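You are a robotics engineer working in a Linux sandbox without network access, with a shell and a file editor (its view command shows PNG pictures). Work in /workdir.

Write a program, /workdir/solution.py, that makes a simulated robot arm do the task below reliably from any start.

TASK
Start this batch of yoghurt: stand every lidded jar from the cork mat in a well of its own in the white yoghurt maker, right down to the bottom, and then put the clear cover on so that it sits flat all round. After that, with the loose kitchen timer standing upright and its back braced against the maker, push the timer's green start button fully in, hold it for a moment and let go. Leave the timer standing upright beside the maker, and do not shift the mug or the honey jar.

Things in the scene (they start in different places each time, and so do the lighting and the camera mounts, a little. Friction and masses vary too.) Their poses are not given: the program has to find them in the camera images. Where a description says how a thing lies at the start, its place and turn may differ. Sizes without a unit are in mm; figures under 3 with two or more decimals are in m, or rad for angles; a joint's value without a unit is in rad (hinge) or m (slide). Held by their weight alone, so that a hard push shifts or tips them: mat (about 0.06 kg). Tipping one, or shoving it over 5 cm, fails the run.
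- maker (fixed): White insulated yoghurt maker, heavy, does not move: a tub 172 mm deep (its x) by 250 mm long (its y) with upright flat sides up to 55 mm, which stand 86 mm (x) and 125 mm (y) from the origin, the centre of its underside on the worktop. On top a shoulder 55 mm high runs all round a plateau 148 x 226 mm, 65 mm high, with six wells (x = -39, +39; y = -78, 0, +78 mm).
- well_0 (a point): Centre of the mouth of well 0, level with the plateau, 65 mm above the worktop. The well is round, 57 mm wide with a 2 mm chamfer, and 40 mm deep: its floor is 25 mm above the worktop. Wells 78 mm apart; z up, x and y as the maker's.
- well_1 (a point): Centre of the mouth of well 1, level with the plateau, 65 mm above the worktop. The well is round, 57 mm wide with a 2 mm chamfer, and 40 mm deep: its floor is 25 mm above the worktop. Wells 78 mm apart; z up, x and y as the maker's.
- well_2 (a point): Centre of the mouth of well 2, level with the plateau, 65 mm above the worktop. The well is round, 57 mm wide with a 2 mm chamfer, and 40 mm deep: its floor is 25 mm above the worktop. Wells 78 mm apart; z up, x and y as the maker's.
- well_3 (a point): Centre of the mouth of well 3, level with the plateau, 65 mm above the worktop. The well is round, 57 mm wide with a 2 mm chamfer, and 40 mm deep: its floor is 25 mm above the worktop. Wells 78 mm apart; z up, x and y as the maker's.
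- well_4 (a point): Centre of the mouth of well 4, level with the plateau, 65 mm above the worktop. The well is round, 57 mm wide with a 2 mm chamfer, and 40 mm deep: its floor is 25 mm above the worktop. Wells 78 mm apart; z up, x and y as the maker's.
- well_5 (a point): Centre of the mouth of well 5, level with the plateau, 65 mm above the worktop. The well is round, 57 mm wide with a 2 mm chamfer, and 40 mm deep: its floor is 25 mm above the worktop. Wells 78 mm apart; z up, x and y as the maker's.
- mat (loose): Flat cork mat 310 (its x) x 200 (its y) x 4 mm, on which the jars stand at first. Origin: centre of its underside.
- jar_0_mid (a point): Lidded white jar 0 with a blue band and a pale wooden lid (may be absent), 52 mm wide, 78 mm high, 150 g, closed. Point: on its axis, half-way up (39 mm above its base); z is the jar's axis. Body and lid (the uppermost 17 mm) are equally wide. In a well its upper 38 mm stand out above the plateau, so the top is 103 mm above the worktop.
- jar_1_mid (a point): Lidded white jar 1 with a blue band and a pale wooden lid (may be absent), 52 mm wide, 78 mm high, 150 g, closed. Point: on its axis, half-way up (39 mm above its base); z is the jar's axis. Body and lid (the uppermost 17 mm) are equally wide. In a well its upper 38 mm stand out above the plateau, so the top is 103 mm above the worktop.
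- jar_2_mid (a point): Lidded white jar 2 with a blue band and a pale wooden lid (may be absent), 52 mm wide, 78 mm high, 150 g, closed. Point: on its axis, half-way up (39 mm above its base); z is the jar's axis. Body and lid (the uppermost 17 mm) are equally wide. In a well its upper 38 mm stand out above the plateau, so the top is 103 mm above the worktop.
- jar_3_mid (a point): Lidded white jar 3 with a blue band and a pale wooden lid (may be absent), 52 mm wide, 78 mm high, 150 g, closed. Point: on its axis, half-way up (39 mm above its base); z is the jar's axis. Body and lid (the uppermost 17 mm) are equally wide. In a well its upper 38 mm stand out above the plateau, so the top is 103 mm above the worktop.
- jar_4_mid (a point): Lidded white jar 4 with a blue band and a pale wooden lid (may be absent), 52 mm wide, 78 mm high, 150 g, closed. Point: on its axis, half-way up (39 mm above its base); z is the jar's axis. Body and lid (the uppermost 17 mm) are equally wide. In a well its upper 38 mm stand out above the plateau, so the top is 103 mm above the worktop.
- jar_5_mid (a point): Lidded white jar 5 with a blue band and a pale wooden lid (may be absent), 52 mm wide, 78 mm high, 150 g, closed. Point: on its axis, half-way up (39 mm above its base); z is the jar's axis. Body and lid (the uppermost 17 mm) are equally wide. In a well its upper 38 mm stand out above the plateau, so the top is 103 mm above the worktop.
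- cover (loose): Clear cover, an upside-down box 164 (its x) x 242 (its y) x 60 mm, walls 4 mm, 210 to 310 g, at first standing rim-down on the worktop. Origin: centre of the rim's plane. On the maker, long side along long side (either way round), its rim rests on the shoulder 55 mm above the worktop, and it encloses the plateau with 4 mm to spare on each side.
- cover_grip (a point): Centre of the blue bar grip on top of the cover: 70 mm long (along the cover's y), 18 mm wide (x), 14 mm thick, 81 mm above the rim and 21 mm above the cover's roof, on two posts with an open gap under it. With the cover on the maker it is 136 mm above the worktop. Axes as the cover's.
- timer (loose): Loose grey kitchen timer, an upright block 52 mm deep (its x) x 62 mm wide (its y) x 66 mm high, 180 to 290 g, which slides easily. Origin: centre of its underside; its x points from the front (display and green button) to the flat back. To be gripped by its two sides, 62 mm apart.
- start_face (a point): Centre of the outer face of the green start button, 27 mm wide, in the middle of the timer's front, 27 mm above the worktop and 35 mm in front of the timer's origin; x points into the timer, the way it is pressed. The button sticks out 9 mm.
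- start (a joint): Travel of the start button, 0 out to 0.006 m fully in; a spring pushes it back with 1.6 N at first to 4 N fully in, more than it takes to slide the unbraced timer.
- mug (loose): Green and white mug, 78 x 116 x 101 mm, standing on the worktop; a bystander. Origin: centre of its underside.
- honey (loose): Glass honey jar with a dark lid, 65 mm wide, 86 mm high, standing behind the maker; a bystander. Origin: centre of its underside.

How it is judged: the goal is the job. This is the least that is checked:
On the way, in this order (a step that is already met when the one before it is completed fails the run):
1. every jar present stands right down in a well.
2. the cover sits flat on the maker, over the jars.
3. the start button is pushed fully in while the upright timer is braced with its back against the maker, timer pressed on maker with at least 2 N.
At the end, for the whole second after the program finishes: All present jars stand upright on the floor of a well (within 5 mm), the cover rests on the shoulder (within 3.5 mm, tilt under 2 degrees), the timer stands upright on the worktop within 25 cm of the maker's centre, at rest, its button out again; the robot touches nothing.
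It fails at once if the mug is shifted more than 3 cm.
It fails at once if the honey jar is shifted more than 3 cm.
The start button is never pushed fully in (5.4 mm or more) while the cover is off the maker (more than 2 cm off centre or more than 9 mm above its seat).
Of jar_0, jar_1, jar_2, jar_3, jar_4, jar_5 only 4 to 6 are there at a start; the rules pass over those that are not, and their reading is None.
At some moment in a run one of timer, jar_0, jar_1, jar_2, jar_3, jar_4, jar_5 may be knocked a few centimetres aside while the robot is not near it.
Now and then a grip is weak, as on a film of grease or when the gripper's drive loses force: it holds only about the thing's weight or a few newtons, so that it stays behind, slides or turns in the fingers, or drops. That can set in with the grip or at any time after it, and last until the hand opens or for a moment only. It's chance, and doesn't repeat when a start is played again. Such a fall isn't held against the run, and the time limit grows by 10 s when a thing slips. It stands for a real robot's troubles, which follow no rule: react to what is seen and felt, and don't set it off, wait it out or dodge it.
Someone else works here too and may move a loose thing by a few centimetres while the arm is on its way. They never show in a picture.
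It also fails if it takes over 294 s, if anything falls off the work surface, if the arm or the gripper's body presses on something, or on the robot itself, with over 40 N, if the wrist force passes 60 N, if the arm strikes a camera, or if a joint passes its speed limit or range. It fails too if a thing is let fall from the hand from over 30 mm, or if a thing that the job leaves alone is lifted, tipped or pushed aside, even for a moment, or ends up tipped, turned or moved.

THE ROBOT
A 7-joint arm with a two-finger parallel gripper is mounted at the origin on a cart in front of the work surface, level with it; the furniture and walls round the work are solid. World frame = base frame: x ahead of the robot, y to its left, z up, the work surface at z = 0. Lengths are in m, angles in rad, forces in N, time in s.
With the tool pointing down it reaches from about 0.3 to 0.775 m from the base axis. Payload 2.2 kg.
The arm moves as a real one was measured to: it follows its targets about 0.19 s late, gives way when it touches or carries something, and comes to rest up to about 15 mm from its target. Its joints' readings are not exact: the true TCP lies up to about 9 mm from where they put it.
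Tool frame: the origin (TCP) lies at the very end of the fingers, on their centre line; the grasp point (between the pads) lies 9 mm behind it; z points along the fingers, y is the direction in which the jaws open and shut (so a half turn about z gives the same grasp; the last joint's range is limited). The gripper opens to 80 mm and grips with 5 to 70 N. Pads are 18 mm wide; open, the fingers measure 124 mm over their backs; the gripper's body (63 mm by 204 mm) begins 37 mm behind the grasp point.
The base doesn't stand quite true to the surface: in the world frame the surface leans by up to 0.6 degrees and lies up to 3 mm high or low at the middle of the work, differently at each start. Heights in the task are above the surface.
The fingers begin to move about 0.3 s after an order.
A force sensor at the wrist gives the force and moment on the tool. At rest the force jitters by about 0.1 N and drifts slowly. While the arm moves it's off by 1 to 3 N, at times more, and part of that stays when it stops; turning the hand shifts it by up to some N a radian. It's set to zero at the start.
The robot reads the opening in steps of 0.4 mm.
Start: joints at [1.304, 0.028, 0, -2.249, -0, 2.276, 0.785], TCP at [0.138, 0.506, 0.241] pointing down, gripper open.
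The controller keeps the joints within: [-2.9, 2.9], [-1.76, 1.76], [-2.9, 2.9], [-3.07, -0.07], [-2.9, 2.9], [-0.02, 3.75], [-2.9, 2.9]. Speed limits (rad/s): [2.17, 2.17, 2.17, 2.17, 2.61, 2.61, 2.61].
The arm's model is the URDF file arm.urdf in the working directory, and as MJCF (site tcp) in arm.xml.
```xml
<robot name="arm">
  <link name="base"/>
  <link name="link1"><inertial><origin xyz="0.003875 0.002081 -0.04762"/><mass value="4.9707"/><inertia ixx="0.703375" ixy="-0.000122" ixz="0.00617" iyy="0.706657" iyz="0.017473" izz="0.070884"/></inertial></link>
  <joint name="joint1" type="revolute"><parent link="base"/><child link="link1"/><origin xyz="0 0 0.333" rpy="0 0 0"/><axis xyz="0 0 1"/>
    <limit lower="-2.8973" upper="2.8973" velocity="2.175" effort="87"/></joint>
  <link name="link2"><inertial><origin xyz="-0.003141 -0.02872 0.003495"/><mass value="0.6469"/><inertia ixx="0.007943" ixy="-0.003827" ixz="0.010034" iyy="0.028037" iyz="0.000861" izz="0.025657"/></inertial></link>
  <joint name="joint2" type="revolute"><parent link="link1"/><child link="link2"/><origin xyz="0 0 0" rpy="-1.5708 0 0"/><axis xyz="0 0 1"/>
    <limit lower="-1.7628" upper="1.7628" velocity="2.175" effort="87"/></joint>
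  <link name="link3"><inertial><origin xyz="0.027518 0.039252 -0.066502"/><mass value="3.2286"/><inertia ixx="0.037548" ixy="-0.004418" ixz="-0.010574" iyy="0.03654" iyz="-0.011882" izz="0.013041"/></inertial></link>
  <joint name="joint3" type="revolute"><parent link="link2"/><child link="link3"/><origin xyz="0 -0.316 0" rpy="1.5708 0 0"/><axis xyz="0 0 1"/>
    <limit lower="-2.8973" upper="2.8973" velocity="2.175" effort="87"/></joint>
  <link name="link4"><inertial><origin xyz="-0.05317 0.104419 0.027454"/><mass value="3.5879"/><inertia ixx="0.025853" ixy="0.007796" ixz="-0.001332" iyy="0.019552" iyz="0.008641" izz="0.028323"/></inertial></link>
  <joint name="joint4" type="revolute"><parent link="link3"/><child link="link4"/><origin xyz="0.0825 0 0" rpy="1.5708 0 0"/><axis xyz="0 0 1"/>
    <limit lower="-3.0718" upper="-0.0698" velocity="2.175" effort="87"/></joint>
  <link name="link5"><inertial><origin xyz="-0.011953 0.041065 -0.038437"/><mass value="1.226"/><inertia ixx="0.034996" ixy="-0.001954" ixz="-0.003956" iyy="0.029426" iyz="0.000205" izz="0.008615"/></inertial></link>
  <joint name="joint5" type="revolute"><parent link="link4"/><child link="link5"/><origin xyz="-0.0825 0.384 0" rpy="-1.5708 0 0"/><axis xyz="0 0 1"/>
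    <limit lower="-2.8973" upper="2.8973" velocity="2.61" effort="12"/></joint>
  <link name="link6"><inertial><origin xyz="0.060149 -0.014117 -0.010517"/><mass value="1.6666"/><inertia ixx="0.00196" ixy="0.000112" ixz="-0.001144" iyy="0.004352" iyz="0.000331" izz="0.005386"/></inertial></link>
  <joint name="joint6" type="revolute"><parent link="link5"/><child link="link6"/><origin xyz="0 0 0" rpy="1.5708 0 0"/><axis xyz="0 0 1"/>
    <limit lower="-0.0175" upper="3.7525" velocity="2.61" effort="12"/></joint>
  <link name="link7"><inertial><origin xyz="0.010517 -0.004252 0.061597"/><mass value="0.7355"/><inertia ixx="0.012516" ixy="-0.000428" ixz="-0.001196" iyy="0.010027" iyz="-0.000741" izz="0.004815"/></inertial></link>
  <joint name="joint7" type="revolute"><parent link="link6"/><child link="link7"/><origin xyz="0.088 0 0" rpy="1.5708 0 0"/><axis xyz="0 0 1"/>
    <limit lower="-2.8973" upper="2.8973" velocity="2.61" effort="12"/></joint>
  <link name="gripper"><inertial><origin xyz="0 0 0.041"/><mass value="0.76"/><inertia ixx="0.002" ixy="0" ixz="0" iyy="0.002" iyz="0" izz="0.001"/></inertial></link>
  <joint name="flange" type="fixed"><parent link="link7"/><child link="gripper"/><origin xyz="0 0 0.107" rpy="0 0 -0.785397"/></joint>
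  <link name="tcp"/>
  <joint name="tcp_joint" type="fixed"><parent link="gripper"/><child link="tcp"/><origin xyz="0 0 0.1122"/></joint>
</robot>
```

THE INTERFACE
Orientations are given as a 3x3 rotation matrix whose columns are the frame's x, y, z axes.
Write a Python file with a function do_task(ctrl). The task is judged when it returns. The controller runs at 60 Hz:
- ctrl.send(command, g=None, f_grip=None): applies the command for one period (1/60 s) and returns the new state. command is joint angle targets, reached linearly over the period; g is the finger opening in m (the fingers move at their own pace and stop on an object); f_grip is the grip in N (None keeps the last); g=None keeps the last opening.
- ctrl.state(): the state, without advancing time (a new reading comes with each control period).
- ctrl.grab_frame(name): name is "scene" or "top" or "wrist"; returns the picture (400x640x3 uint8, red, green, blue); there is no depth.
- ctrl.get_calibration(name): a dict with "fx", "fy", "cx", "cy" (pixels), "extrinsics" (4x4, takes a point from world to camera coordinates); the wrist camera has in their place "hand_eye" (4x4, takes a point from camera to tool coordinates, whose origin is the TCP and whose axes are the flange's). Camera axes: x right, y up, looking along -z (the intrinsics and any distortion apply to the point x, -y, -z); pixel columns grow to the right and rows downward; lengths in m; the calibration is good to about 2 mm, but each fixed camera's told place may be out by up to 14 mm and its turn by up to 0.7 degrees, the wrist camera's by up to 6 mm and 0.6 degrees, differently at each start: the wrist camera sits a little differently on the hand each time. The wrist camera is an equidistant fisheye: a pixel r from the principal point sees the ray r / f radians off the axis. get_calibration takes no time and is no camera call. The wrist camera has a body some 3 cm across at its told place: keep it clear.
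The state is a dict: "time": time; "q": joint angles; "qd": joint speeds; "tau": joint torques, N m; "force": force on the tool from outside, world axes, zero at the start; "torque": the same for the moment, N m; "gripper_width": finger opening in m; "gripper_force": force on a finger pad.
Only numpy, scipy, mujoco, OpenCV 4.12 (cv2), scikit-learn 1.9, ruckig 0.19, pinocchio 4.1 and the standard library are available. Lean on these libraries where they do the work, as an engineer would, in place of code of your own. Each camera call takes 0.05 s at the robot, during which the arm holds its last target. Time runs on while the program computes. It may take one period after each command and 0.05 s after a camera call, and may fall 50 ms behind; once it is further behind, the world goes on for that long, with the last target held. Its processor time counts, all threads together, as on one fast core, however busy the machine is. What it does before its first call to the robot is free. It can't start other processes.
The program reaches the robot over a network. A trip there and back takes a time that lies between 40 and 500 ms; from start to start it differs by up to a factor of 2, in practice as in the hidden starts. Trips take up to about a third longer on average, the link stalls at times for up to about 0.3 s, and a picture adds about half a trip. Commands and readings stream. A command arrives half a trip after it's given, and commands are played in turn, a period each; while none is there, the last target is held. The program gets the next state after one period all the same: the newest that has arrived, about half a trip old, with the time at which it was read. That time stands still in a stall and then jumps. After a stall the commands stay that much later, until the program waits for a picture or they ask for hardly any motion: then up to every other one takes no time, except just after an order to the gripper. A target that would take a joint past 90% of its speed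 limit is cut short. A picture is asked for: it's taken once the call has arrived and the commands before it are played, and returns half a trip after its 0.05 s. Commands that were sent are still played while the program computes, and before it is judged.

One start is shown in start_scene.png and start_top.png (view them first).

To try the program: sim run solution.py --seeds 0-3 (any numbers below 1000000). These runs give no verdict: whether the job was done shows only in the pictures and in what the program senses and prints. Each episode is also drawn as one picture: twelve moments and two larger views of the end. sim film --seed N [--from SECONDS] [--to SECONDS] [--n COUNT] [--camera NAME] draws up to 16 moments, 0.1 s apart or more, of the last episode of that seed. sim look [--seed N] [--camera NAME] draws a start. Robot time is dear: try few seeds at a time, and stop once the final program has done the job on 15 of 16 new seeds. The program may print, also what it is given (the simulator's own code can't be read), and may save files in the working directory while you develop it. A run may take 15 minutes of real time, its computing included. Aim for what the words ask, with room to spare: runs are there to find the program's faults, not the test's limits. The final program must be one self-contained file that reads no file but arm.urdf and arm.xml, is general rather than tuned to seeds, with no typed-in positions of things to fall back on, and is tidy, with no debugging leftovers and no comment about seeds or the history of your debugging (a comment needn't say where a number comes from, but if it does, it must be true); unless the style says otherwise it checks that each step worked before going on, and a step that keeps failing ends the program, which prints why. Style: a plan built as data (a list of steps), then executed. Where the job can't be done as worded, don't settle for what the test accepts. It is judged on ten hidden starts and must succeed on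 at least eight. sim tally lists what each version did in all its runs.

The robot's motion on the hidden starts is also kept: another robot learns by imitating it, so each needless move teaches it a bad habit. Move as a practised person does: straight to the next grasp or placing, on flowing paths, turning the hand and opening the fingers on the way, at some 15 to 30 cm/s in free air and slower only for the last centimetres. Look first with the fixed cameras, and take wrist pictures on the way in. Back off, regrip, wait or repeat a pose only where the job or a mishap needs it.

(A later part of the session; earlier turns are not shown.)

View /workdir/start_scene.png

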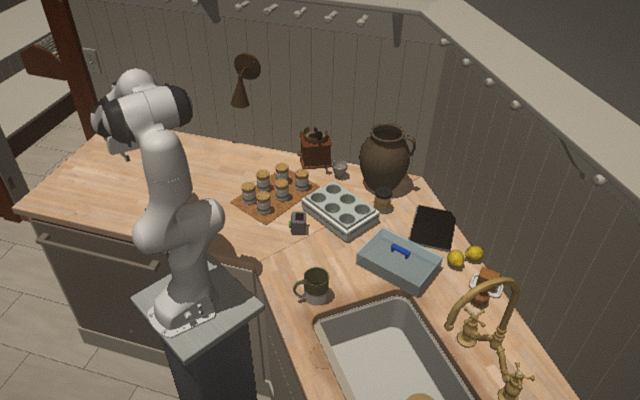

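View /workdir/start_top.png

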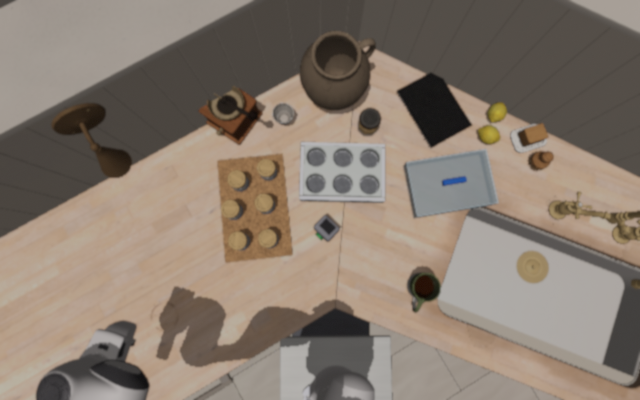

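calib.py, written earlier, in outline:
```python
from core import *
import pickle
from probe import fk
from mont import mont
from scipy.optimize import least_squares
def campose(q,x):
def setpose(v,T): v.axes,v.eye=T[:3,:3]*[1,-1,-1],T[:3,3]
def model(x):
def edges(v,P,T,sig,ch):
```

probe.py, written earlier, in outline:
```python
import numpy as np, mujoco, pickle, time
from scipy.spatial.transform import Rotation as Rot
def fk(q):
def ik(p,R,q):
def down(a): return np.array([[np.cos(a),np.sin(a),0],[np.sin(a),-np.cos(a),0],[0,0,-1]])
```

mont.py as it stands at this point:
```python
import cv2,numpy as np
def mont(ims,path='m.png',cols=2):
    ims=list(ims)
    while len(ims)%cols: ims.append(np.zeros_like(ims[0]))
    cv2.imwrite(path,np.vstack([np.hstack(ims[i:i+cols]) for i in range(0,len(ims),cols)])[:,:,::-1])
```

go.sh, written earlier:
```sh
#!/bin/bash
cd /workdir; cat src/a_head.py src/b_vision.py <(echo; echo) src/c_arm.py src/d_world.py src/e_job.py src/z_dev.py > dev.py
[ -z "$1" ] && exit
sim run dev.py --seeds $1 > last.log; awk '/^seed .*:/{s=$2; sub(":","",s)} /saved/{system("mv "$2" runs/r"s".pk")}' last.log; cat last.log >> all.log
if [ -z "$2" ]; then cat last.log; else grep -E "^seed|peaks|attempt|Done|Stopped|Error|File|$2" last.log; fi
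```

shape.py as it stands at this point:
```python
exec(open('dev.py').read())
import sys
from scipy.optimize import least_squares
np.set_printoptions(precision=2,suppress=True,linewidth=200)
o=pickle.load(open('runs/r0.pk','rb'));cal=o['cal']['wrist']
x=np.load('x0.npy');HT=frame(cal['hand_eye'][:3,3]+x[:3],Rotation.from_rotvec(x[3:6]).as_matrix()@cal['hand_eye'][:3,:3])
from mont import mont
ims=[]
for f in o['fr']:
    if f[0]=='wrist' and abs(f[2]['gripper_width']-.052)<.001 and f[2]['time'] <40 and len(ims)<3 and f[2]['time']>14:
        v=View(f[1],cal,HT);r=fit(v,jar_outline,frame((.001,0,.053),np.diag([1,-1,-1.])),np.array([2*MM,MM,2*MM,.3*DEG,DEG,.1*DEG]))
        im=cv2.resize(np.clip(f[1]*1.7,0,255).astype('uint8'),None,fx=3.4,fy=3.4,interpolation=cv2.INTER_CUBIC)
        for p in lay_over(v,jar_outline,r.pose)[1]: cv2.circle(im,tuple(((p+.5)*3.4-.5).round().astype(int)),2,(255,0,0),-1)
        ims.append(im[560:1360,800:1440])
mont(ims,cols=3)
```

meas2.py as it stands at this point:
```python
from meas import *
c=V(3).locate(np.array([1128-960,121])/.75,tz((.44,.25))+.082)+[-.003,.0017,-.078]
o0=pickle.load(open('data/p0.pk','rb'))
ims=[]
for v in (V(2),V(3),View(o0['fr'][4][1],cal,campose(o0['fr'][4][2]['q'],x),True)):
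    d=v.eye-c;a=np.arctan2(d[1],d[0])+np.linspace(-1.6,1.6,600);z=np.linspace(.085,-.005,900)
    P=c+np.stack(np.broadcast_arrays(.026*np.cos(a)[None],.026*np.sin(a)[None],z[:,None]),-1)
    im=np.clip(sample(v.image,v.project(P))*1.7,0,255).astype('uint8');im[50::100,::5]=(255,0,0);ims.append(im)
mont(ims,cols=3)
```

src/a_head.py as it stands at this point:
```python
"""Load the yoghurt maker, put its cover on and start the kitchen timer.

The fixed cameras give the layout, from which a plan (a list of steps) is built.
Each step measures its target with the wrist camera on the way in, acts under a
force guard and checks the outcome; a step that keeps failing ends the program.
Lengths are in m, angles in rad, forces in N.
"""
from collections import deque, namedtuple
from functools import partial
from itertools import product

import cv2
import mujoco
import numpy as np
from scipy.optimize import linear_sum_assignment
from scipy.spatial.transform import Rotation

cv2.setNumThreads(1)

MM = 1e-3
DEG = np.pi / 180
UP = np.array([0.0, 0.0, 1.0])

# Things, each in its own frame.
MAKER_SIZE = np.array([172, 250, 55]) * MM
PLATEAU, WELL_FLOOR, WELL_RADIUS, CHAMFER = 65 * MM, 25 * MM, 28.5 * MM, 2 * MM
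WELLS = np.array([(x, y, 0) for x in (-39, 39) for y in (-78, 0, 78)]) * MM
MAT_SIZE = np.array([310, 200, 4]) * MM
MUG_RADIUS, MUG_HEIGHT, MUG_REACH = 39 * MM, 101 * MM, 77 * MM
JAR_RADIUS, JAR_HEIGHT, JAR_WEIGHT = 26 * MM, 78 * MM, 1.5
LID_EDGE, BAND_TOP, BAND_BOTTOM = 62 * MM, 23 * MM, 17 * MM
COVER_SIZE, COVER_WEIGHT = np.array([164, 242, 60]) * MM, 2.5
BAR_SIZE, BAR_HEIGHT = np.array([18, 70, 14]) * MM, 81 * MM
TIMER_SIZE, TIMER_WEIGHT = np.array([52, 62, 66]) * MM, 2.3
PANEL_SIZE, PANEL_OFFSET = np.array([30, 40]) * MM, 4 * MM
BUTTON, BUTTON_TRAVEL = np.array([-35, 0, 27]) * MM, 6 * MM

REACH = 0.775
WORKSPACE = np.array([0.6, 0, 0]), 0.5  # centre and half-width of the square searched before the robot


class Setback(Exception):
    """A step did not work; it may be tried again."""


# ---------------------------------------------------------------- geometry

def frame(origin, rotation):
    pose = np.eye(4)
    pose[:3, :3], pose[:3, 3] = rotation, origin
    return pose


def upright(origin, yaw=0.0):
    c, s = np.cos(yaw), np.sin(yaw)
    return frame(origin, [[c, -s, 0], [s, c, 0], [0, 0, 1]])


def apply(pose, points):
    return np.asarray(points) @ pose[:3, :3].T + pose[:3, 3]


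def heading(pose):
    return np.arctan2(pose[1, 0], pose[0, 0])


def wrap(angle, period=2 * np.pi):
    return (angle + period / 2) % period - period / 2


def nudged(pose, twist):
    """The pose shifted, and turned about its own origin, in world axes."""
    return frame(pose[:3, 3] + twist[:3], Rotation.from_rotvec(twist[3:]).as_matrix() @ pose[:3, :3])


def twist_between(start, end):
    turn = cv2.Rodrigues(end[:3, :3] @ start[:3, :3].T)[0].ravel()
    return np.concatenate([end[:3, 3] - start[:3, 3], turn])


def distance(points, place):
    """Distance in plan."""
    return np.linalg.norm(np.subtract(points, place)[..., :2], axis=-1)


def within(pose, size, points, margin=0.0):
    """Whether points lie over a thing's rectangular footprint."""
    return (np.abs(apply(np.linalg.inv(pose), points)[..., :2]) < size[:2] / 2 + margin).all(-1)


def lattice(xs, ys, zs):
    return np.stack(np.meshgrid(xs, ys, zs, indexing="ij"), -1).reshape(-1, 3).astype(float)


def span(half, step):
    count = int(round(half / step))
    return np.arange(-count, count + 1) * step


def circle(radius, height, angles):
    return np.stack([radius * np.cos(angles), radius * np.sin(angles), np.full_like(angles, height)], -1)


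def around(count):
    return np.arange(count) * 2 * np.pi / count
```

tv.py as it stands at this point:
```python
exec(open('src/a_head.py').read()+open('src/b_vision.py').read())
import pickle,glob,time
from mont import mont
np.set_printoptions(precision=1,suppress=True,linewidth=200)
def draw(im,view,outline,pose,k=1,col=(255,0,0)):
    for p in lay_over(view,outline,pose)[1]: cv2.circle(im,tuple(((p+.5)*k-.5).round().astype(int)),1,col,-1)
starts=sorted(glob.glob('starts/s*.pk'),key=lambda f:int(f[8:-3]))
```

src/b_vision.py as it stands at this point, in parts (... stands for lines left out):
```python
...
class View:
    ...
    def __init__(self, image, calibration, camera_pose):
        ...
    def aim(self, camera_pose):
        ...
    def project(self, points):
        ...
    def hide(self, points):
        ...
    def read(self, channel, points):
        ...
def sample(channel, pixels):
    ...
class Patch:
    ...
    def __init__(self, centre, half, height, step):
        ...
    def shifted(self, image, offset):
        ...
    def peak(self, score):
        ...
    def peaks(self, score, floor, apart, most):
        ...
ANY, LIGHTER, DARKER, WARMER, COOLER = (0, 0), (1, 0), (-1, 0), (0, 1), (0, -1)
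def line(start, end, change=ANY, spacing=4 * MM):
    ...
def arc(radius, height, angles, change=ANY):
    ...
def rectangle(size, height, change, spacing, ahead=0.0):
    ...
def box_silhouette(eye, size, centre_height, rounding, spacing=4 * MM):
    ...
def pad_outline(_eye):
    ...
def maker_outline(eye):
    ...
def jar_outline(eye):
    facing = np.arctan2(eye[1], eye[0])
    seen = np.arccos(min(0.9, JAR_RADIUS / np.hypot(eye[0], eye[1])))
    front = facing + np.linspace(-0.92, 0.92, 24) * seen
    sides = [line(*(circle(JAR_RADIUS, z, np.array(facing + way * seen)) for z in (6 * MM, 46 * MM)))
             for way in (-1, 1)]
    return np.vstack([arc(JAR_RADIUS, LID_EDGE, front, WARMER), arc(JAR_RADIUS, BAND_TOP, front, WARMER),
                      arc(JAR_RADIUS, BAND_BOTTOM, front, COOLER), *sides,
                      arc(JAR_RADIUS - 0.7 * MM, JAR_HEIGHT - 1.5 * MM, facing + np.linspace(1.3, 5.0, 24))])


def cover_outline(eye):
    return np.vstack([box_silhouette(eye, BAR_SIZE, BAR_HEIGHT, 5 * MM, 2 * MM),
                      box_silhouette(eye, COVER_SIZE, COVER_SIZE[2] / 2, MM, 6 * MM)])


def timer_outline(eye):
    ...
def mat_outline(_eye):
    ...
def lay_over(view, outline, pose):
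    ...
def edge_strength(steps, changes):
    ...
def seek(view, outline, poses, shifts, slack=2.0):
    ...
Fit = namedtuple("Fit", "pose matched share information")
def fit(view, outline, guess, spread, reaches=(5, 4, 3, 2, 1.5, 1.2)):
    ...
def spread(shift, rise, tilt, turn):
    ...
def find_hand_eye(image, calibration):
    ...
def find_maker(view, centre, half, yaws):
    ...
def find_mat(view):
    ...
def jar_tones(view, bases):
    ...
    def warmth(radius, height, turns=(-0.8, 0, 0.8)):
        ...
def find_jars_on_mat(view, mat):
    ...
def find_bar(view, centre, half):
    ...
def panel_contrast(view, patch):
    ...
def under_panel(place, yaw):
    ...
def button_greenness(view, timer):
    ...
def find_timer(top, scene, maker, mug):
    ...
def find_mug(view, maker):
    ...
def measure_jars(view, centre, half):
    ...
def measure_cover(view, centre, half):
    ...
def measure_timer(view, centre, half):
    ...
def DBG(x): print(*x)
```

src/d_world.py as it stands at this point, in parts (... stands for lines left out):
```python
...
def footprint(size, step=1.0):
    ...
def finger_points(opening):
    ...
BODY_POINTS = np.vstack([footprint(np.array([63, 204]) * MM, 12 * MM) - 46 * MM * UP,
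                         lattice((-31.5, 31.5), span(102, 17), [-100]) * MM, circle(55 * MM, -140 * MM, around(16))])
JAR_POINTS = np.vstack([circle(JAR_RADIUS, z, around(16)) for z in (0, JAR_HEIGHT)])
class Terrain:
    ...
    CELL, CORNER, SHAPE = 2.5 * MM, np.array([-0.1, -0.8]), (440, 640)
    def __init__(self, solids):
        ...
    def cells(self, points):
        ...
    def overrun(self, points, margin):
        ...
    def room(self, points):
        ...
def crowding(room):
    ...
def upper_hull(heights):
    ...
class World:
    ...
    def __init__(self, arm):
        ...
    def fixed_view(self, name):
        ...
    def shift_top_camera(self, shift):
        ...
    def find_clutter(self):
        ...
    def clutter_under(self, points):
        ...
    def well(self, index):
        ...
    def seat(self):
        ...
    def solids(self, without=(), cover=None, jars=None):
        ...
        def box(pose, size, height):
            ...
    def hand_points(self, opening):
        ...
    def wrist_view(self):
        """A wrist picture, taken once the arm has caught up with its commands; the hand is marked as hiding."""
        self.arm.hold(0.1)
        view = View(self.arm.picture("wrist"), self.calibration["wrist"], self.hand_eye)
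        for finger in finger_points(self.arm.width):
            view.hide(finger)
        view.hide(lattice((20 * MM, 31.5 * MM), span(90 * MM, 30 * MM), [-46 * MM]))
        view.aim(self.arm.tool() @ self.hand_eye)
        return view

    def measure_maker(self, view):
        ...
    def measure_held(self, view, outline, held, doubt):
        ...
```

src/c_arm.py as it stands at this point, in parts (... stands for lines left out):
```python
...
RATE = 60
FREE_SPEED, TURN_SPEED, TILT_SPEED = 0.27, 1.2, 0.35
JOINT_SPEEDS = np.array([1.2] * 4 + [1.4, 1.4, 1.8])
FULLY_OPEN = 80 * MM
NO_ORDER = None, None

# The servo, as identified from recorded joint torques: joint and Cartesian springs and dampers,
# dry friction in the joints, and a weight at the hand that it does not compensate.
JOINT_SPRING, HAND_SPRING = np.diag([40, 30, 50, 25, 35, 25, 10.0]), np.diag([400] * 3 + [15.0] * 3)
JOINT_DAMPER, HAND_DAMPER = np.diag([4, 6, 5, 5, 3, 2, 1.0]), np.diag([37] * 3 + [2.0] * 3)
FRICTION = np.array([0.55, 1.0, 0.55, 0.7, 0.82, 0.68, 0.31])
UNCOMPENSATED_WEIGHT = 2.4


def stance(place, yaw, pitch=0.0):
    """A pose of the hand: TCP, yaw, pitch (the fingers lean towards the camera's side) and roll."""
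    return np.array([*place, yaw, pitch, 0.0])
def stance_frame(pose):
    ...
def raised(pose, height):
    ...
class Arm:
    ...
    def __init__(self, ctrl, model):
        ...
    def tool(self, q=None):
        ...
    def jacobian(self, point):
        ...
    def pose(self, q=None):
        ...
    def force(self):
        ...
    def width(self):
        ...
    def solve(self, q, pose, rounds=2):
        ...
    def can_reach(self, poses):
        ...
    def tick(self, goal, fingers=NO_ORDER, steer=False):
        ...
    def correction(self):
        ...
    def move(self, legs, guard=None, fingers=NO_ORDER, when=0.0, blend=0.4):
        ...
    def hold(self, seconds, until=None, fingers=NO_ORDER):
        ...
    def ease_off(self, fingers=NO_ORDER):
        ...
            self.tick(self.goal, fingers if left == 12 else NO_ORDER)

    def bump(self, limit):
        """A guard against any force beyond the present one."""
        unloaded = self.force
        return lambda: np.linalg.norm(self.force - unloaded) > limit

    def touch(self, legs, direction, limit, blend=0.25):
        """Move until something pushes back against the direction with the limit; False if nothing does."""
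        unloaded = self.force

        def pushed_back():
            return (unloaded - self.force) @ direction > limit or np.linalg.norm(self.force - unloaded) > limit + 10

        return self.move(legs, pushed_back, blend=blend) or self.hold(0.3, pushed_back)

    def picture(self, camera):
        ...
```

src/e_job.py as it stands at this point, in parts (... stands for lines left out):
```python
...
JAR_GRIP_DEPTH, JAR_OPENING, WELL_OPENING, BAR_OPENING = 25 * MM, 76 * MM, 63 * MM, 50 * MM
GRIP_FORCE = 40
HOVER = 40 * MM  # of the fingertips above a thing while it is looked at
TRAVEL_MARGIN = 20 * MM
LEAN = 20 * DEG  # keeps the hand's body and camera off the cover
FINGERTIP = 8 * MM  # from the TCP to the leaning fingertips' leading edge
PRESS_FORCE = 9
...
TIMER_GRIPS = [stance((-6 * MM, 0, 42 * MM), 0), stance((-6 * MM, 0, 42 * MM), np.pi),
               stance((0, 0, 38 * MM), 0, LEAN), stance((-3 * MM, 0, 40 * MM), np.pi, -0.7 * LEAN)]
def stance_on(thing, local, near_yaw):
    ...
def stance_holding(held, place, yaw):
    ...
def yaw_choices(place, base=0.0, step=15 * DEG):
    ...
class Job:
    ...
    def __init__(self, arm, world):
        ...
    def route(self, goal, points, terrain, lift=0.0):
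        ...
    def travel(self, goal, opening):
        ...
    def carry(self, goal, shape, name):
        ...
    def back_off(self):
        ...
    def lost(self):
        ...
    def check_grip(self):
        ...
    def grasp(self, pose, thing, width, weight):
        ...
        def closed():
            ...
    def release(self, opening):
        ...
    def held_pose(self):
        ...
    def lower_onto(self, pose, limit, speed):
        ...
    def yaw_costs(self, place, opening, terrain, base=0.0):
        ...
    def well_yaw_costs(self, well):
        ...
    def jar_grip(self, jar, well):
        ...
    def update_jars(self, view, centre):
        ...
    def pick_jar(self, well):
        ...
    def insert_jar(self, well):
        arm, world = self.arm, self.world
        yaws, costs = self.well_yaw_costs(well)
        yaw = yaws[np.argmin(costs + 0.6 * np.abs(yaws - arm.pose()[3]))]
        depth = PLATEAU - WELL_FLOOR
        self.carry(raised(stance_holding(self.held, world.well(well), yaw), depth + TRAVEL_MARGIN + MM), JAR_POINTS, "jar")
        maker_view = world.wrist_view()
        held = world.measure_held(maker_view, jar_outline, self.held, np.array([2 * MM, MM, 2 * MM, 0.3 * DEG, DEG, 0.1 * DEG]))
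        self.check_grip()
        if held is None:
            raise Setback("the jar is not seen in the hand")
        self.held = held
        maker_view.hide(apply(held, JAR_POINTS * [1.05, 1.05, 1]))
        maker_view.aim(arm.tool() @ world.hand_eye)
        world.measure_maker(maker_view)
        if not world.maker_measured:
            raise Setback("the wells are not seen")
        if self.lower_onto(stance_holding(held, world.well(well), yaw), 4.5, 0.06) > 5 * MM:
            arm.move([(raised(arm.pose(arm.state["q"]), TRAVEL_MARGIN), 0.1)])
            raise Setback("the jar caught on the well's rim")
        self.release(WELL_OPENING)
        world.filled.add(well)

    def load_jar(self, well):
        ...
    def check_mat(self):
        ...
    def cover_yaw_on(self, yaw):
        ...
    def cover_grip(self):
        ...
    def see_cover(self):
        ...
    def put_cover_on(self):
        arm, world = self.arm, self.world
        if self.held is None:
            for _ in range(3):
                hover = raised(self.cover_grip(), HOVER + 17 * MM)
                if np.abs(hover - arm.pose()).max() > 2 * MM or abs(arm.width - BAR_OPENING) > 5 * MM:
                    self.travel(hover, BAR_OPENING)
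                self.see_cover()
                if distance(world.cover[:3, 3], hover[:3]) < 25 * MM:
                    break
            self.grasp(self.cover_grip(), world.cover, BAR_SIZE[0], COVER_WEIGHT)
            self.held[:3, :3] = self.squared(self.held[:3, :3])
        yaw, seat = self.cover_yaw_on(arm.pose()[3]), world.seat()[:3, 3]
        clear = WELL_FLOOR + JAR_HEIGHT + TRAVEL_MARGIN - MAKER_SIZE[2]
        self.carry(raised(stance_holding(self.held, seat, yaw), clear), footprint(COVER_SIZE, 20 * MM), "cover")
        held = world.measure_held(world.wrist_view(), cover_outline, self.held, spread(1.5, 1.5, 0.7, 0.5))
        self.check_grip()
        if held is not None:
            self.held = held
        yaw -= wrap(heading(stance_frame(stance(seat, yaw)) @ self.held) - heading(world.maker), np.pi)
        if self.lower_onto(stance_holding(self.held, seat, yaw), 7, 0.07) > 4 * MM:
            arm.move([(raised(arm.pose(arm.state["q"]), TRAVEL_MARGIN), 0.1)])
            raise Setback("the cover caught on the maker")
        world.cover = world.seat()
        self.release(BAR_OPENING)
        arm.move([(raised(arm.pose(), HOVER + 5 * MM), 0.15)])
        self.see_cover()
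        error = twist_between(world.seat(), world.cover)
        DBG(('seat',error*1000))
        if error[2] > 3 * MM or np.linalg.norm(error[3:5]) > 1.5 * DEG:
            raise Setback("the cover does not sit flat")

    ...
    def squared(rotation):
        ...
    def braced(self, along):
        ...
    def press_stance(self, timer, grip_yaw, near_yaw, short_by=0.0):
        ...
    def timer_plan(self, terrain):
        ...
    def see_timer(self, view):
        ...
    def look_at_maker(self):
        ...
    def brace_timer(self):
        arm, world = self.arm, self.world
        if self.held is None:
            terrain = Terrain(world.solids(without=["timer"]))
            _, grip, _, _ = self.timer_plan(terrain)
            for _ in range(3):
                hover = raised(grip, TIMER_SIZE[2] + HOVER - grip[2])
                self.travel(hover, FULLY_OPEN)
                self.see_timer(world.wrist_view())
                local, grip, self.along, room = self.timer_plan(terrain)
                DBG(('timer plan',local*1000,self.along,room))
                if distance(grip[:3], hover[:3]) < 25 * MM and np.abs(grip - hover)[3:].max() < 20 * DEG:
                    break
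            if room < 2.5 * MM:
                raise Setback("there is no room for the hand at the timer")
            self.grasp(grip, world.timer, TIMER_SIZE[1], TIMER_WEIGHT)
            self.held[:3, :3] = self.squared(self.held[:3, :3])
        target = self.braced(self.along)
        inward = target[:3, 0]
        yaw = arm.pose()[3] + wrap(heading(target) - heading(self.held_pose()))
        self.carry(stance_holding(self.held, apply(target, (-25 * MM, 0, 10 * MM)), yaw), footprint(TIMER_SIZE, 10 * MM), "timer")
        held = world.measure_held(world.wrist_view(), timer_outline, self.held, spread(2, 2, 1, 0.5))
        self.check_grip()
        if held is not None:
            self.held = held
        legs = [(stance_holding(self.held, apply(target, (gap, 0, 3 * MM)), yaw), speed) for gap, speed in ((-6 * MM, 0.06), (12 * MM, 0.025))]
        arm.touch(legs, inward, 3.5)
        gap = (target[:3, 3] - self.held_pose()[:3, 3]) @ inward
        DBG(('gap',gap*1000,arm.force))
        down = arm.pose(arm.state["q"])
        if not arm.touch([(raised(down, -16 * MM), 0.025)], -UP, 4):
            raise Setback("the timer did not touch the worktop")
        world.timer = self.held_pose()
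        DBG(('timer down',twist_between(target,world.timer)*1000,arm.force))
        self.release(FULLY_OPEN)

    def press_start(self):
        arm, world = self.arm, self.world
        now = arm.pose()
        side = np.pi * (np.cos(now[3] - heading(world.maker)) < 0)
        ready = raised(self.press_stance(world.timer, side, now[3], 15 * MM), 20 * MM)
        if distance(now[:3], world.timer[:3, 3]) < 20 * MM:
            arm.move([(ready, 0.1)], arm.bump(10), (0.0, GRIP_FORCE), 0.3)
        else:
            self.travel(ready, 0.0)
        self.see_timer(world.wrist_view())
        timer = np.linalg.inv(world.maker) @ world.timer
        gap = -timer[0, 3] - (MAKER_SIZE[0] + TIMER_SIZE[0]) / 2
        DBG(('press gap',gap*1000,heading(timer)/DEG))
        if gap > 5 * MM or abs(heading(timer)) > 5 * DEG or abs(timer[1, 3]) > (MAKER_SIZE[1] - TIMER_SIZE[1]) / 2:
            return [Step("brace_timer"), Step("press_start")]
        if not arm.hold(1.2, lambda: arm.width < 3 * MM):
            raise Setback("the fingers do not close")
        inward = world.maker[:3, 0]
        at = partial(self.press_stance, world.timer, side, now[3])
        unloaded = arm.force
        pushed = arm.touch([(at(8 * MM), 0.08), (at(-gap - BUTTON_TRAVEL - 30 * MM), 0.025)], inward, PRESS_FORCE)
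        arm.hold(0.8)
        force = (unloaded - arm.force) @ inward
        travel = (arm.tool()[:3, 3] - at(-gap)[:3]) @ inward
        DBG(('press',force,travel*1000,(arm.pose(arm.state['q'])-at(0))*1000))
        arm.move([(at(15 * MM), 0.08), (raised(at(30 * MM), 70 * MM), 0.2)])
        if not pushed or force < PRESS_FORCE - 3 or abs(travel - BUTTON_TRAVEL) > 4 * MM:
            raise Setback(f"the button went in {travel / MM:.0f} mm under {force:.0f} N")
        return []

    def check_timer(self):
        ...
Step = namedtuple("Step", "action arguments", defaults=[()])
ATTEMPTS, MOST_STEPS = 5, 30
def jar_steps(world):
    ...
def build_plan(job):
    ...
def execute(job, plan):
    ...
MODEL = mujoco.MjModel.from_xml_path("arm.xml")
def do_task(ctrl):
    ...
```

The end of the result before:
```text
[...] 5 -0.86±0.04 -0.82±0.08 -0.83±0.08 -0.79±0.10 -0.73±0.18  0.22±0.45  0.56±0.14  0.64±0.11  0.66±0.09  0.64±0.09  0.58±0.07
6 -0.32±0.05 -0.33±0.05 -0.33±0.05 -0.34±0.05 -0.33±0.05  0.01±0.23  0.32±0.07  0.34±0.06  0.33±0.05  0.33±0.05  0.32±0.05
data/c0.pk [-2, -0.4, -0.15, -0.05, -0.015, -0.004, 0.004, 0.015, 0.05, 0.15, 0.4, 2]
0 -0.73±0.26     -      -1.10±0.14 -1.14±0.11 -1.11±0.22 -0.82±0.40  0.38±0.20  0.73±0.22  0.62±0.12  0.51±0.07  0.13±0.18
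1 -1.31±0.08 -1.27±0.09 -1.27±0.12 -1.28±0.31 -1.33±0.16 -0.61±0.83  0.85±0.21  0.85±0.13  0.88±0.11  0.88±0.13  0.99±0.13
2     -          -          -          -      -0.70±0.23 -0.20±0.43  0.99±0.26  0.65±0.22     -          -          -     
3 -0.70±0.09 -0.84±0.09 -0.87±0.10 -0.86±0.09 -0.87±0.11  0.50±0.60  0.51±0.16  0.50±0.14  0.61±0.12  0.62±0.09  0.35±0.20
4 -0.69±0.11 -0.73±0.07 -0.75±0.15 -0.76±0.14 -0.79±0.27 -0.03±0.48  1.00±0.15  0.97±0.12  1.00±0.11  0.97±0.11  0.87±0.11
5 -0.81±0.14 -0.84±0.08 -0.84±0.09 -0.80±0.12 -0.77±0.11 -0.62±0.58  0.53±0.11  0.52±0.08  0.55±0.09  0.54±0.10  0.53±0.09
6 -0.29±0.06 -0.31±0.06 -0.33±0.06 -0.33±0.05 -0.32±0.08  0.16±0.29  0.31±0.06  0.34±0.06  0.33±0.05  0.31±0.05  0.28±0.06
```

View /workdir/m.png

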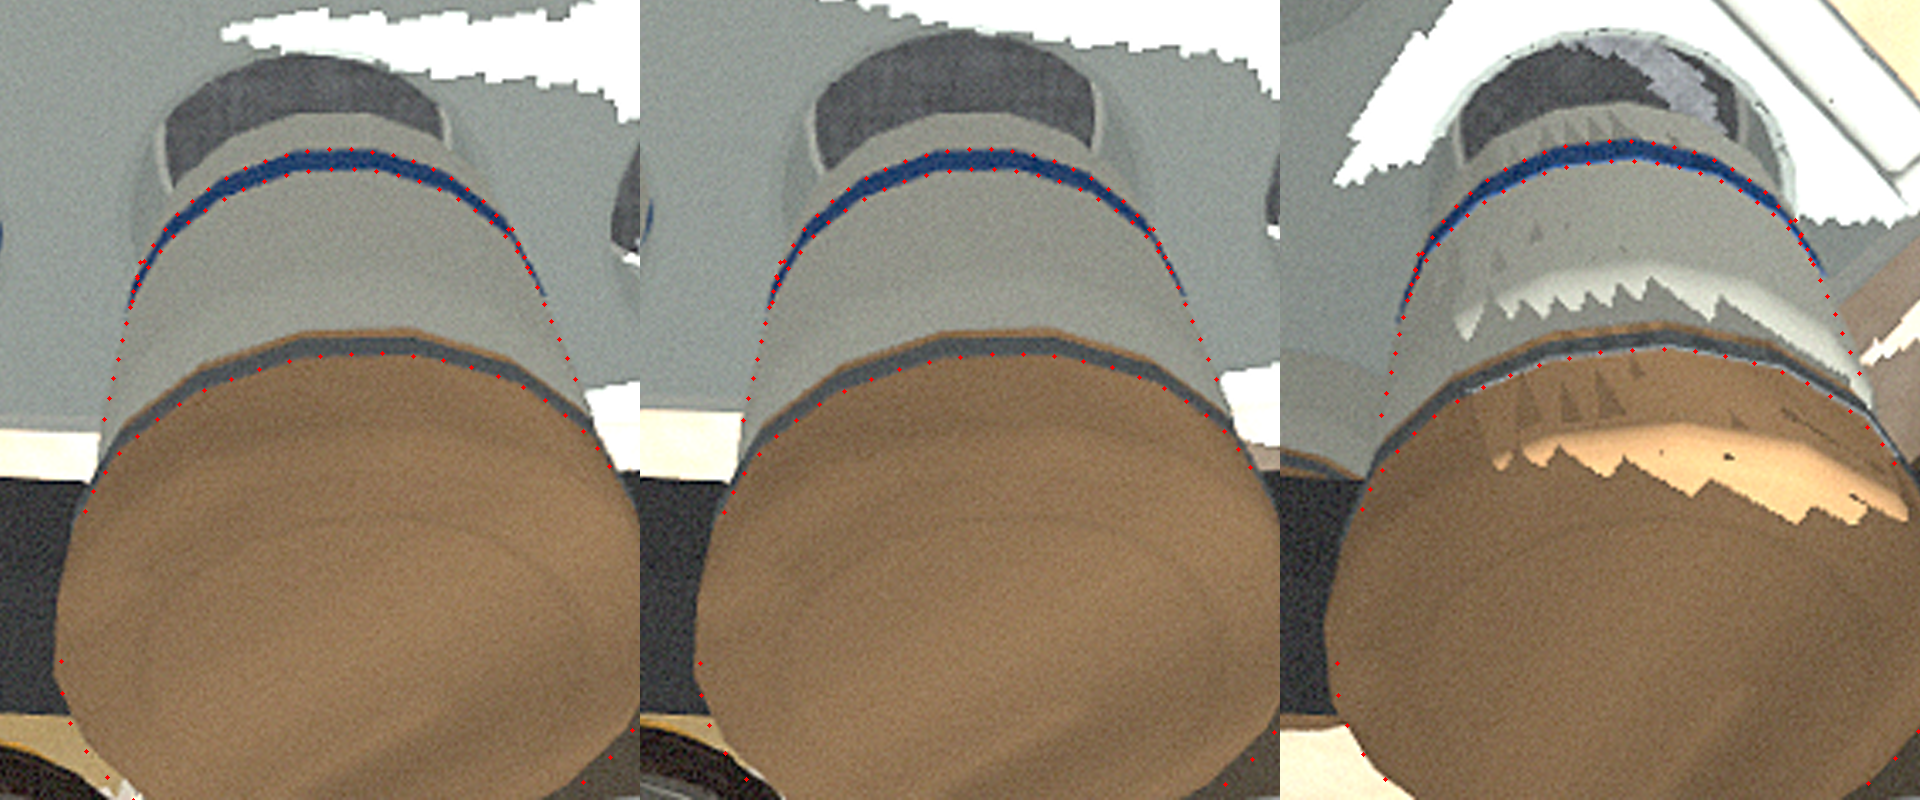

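```bash
cd /workdir; cat > shape.py <<'E'
exec(open('dev.py').read())
import calib as cb
from scipy.optimize import least_squares
np.set_printoptions(precision=2,suppress=True,linewidth=200)
DBG=lambda x:None
o=pickle.load(open('runs/r0.pk','rb'));cal=o['cal']['wrist'];x=np.load('x0.npy')
Rm=Rotation.from_rotvec(x[9:12]).as_matrix();n=Rm[:,2];tz=lambda p:x[8]-(n[:2]@(np.array(p[:2])-x[6:8]))/n[2]
from probe import fk
items=[]
fr=[f for f in o['fr'] if f[0]=='wrist' and 1<f[2]['time']<53]+cb.o['fr'][1:4]+pickle.load(open('data/p0.pk','rb'))['fr'][3:5]
for f in fr:
    T=cb.campose(f[2]['q'],x);v=View(f[1],cal,T);v.clear[370:]=0;p,R=fk(f[2]['q']+np.r_[0,x[12:17],0])
    if abs(f[2]['gripper_width']-.052)<.001:
        r=fit(v,jar_outline,upright(p+R@[.001,0,.053]),spread(2,2,.1,1));items.append((v,r.pose[:3,3],1))
    else:
        for j in measure_jars(v,np.r_[p[:2],.007],.13):
            if distance(j[:3,3],v.eye)>.06: items.append((v,j[:3,3],0))
print(len(items))
def outl(s):
    def f(eye):
        facing=np.arctan2(eye[1],eye[0]);seen=np.arccos(min(.9,JAR_RADIUS/np.hypot(eye[0],eye[1])));front=facing+np.linspace(-.85,.85,24)*seen
        sides=[line(*(circle(s[5],z,np.array(facing+w*seen)) for z in(.006,.046))) for w in(-1,1)]
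        return np.vstack([arc(s[0],s[1],front,WARMER),arc(s[2],s[3],front,WARMER),arc(s[2],s[4],front,COOLER),*sides,arc(s[6],s[7],facing+np.linspace(1.3,5,24)),arc(s[5]-.0005,s[8],front*.7+.3*facing)])
    return f
s=np.array([25.7,65,25.8,24,18,25.6,25.3,76.5,3])*MM;s0=s.copy();P=np.array([i[1] for i in items]);held=np.array([i[2] for i in items])
for reach in(3,2,1.5,1.2,1.2):
    E=[]
    for (v,_,h),p in zip(items,P):
        pts,px,nr,ch=lay_over(v,outl(s),frame(p,Rm));st=span(int(2.5*reach)+2,1);pr=sample(v.tone,px[:,None]+st[:,None]*nr[:,None]);g=edge_strength(pr[:,2:]-pr[:,:-2],ch)
        a,b,c=g[:,:-2],g[:,1:-1],g[:,2:];ap=(b>=c)*(b>a)*(b>.08)*np.minimum(b,.2)*np.exp(-.5*(st[2:-2]/reach)**2);k=np.arange(len(px)),ap.argmax(1)
        e=st[2:-2][k[1]]+.5*(a-c)[k]/np.minimum((a-2*b+c)[k],-1e-6);E.append((px+nr*e[:,None],nr,(ap[k]>0)&(sample(v.clear,px[None])[0]>0)))
    def res(z):
        s=z[:9];P=z[9:].reshape(-1,3);r=[((lay_over(v,outl(s),frame(p,Rm))[1]-e)*nr).sum(1)[ok] for (v,_,h),p,(e,nr,ok) in zip(items,P,E)]
        return np.r_[np.concatenate(r),[(p[2]-tz(p)-.004)/.001 for p,h in zip(P,held) if not h],(s-s0)/np.array([.3,5,.3,5,5,.3,.5,1,3])/MM]
    r=least_squares(res,np.r_[s,P.ravel()],loss='cauchy',f_scale=.6,x_scale=.001,max_nfev=6);s=r.x[:9];P=r.x[9:].reshape(-1,3);print(s*1000,np.median(abs(r.fun)))
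print(np.array([np.r_[p[:2],p[2]-tz(p)] for p,h in zip(P,held) if not h])*1000)
E
python shape.py
```

```text
37
[25.7 65.  25.8 24.  18.  25.6 25.3 76.5  3. ] 0.7980836654057091
[25.7 65.  25.8 24.  18.  25.6 25.3 76.5  3. ] 0.7775450705344551
[25.7 65.  25.8 24.  18.  25.6 25.3 76.5  3. ] 0.7615641676385685
[25.7 65.  25.8 24.  18.  25.6 25.3 76.5  3. ] 0.7608180703279367
[25.7 65.  25.8 24.  18.  25.6 25.3 76.5  3. ] 0.7608180703279367
[[477.19 404.3    1.17]
 [523.05 330.76   5.41]
 [440.66 292.63   1.64]
 [356.89 240.45   1.7 ]
 [523.39 330.43   1.55]
 [475.69 403.38   1.95]
 [303.02 305.4    1.16]
 [382.7  357.27   1.09]
 [357.93 240.75   1.44]
 [302.96 303.57   1.63]
 [382.28 354.71   1.72]
 [475.75 401.68   7.15]
 [476.01 402.43   1.57]
 [302.78 304.65   3.64]
 [300.75 304.18  -0.16]
 [522.31 330.66   2.48]
 [356.74 240.49   4.16]
 [380.05 357.77  -2.92]
 [380.16 355.65   2.97]
 [439.8  292.77   5.74]
 [379.74 357.05   1.21]
 [355.33 240.69   1.29]
 [299.7  305.    -1.16]
 [355.49 240.19   0.11]
 [379.67 356.52  -0.98]
 [302.5  304.91   5.83]
 [379.27 357.1    0.5 ]
 [354.83 240.49   0.54]
 [522.56 331.47   1.88]]
```

```bash
cd /workdir; sed -i 's/(.006,.046)/(.006,.047)/; s/r=least_squares(res,np.r_\[s,P.ravel()\],loss=.cauchy.,f_scale=.6,x_scale=.001,max_nfev=6);s=r.x\[:9\];P=r.x\[9:\].reshape(-1,3);print(s\*1000,np.median(abs(r.fun)))/z=np.r_[s,P.ravel()];r0=res(z);J=np.array([(res(z+1e-6*e)-r0)\/1e-6 for e in np.eye(len(z))]).T;d=0*z\n    for _ in range(15):\n        w=1\/(1+((r0+J@d)\/(.5*reach))**2);w[-38:]=1;d=-np.linalg.solve((J.T*w)@J,(J.T*w)@r0)\n    z=z+d;s=z[:9];P=z[9:].reshape(-1,3);print(s*1000,np.median(abs(res(z))))/' shape.py; python shape.py | head -18
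```

```text
37
[25.45 65.52 25.73 25.66 19.61 25.82 25.45 76.25  4.35] 0.29434631327239696
[25.43 65.39 25.7  25.64 19.62 25.87 25.51 76.2   4.54] 0.2564385253762483
[25.45 65.34 25.7  25.53 19.54 25.9  25.53 76.12  4.55] 0.24469057909831352
[25.46 65.33 25.69 25.48 19.5  25.91 25.54 76.11  4.57] 0.24469998890156583
[25.46 65.35 25.69 25.49 19.51 25.91 25.53 76.12  4.58] 0.24208390672038477
[[475.28 402.74   4.13]
 [522.55 330.94   3.75]
 [439.66 292.99   3.91]
 [357.   241.45   4.01]
 [522.31 330.7    4.  ]
 [475.41 402.61   3.95]
 [302.69 304.79   3.58]
 [381.01 355.45   4.12]
 [356.87 241.02   4.07]
 [302.93 304.51   3.85]
 [381.4  355.08   4.03]
 [475.7  402.     4.17]
```

```bash
cd /workdir; cat > ed.py <<'E'
def rep(f,*pairs):
    s=open('src/'+f).read()
    for a,b in zip(pairs[::2],pairs[1::2]):
        assert s.count(a)==1,(s.count(a),a)
        s=s.replace(a,b)
    open('src/'+f,'w').write(s)
def between(f,a,b,new):
    s=open('src/'+f).read();i=s.index(a);j=s.index(b,i) if b else len(s)
    open('src/'+f,'w').write(s[:i]+new+s[j:])
E
python - <<'E'
from ed import *
rep('a_head.py',"LID_EDGE, BAND_TOP, BAND_BOTTOM = 62 * MM, 23 * MM, 17 * MM","LID_EDGE, BAND_TOP, BAND_BOTTOM = 65.3 * MM, 25.5 * MM, 19.5 * MM  # heights of the colour edges")
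between('b_vision.py',"    front = facing + np.linspace(-0.92","def cover_outline",'''    front = facing + np.linspace(-0.85, 0.85, 24) * seen
    sides = [line(*(circle(JAR_RADIUS, z, np.array(facing + way * seen)) for z in (6 * MM, 47 * MM)))
             for way in (-1, 1)]
    return np.vstack([arc(25.5 * MM, LID_EDGE, front, WARMER), arc(25.7 * MM, BAND_TOP, front, WARMER),
                      arc(25.7 * MM, BAND_BOTTOM, front, COOLER), arc(25.4 * MM, 4.6 * MM, front[4:-4]), *sides,
                      arc(25.5 * MM, 76.1 * MM, facing + np.linspace(1.3, 5.0, 24))])


''')
rep('d_world.py','''        view.hide(lattice((20 * MM, 31.5 * MM), span(90 * MM, 30 * MM), [-46 * MM]))
''','''        for across in span(80 * MM, 20 * MM):
            view.hide(lattice((10, 31.5), (-10, 10), [-46]) * MM + [0, across, 0])
''',"        self.arm.hold(0.1)\n","        self.arm.hold(0.13)\n")
rep('c_arm.py',"[0.55, 1.0, 0.55, 0.7, 0.82, 0.68, 0.31]","[0.88, 1.08, 0.7, 0.67, 0.85, 0.69, 0.32]",
'''    def touch(self, legs, direction, limit, blend=0.25):
        """Move until something pushes back against the direction with the limit; False if nothing does."""
''','''    def touch(self, legs, direction, limit, blend=0.25):
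        """Move until something pushes back against the direction with limit(), a force; False if nothing does."""
''',"@ direction > limit or np.linalg.norm(self.force - unloaded) > limit + 10","@ direction > limit() or np.linalg.norm(self.force - unloaded) > limit() + 10")
rep('e_job.py',"inward, 3.5)","inward, lambda: 3.5)","-UP, 4):","-UP, lambda: 4):","inward, PRESS_FORCE)","inward, lambda: PRESS_FORCE)",
"seat, yaw), 7, 0.07)","seat, yaw), lambda: 7, 0.07)",
"        if self.lower_onto(stance_holding(held, world.well(well), yaw), 4.5, 0.06) > 5 * MM:","""        seated = stance_holding(held, world.well(well), yaw)

        def limit():
            \"\"\"Enough to slide down the chamfer; little at the floor.\"\"\"
            return 16 if arm.tool()[2, 3] > seated[2] + 10 * MM else 4.5

        if self.lower_onto(seated, limit, 0.055) > 5 * MM:""",
"np.array([2 * MM, MM, 2 * MM, 0.3 * DEG, DEG, 0.1 * DEG])","np.array([2 * MM, MM, 2 * MM, 0.3 * DEG, 0.7 * DEG, 0.1 * DEG])")
E
./go.sh; cat > ov.py <<'E'
exec(open('dev.py').read())
import sys
from mont import mont
def load(seed,t):
    o=pickle.load(open(f'runs/r{seed}.pk','rb'));f=min([f for f in o['fr'] if f[0]=='wrist'],key=lambda f:abs(f[2]['time']-t))
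    class C:
        def state(s):return f[2]
    a=Arm(C(),MODEL);a.offsets=f[3];v=View(f[1],o['cal']['wrist'],f[4])
    for finger in finger_points(a.width): v.hide(finger)
    for across in span(80*MM,20*MM): v.hide(lattice((10,31.5),(-10,10),[-46])*MM+[0,across,0])
    v.aim(a.tool()@f[4]);v.im=f[1];v.he=f[4];v.tool=a.tool();return v
def over(v,ol,poses,k=1.5):
    im=cv2.resize(np.clip(v.im*1.4*(.7+.3*v.clear[...,None]),0,255).astype('uint8'),None,fx=k,fy=k)
    for pose in poses:
        if pose is not None:
            for p in lay_over(v,ol,pose)[1]: cv2.circle(im,tuple(((p+.5)*k-.5).round().astype(int)),1,(255,0,0),-1)
    return im
E
python - <<'E'
exec(open('ov.py').read())
v=load(0,70.2);p=measure_cover(v,np.array([.658,-.039,.056]),.12);a=over(v,cover_outline,[p]);b=over(v,cover_outline,[upright((.6585,-.038,.056),-.177)])
v=load(0,72.2);c=over(v,timer_outline,[measure_timer(v,np.array([.5,-.1,0]),.1)])
mont([a,b,c])
E
```

View /workdir/m.png

```text
cover [658.7 -39.4  55. ] [  0.2  -0.  -10.2] 127 0.98
timer [ 492.4 -109.6   -0.2] 8.8 [(0.97, 0.12), (0.48, -0.13)]
```

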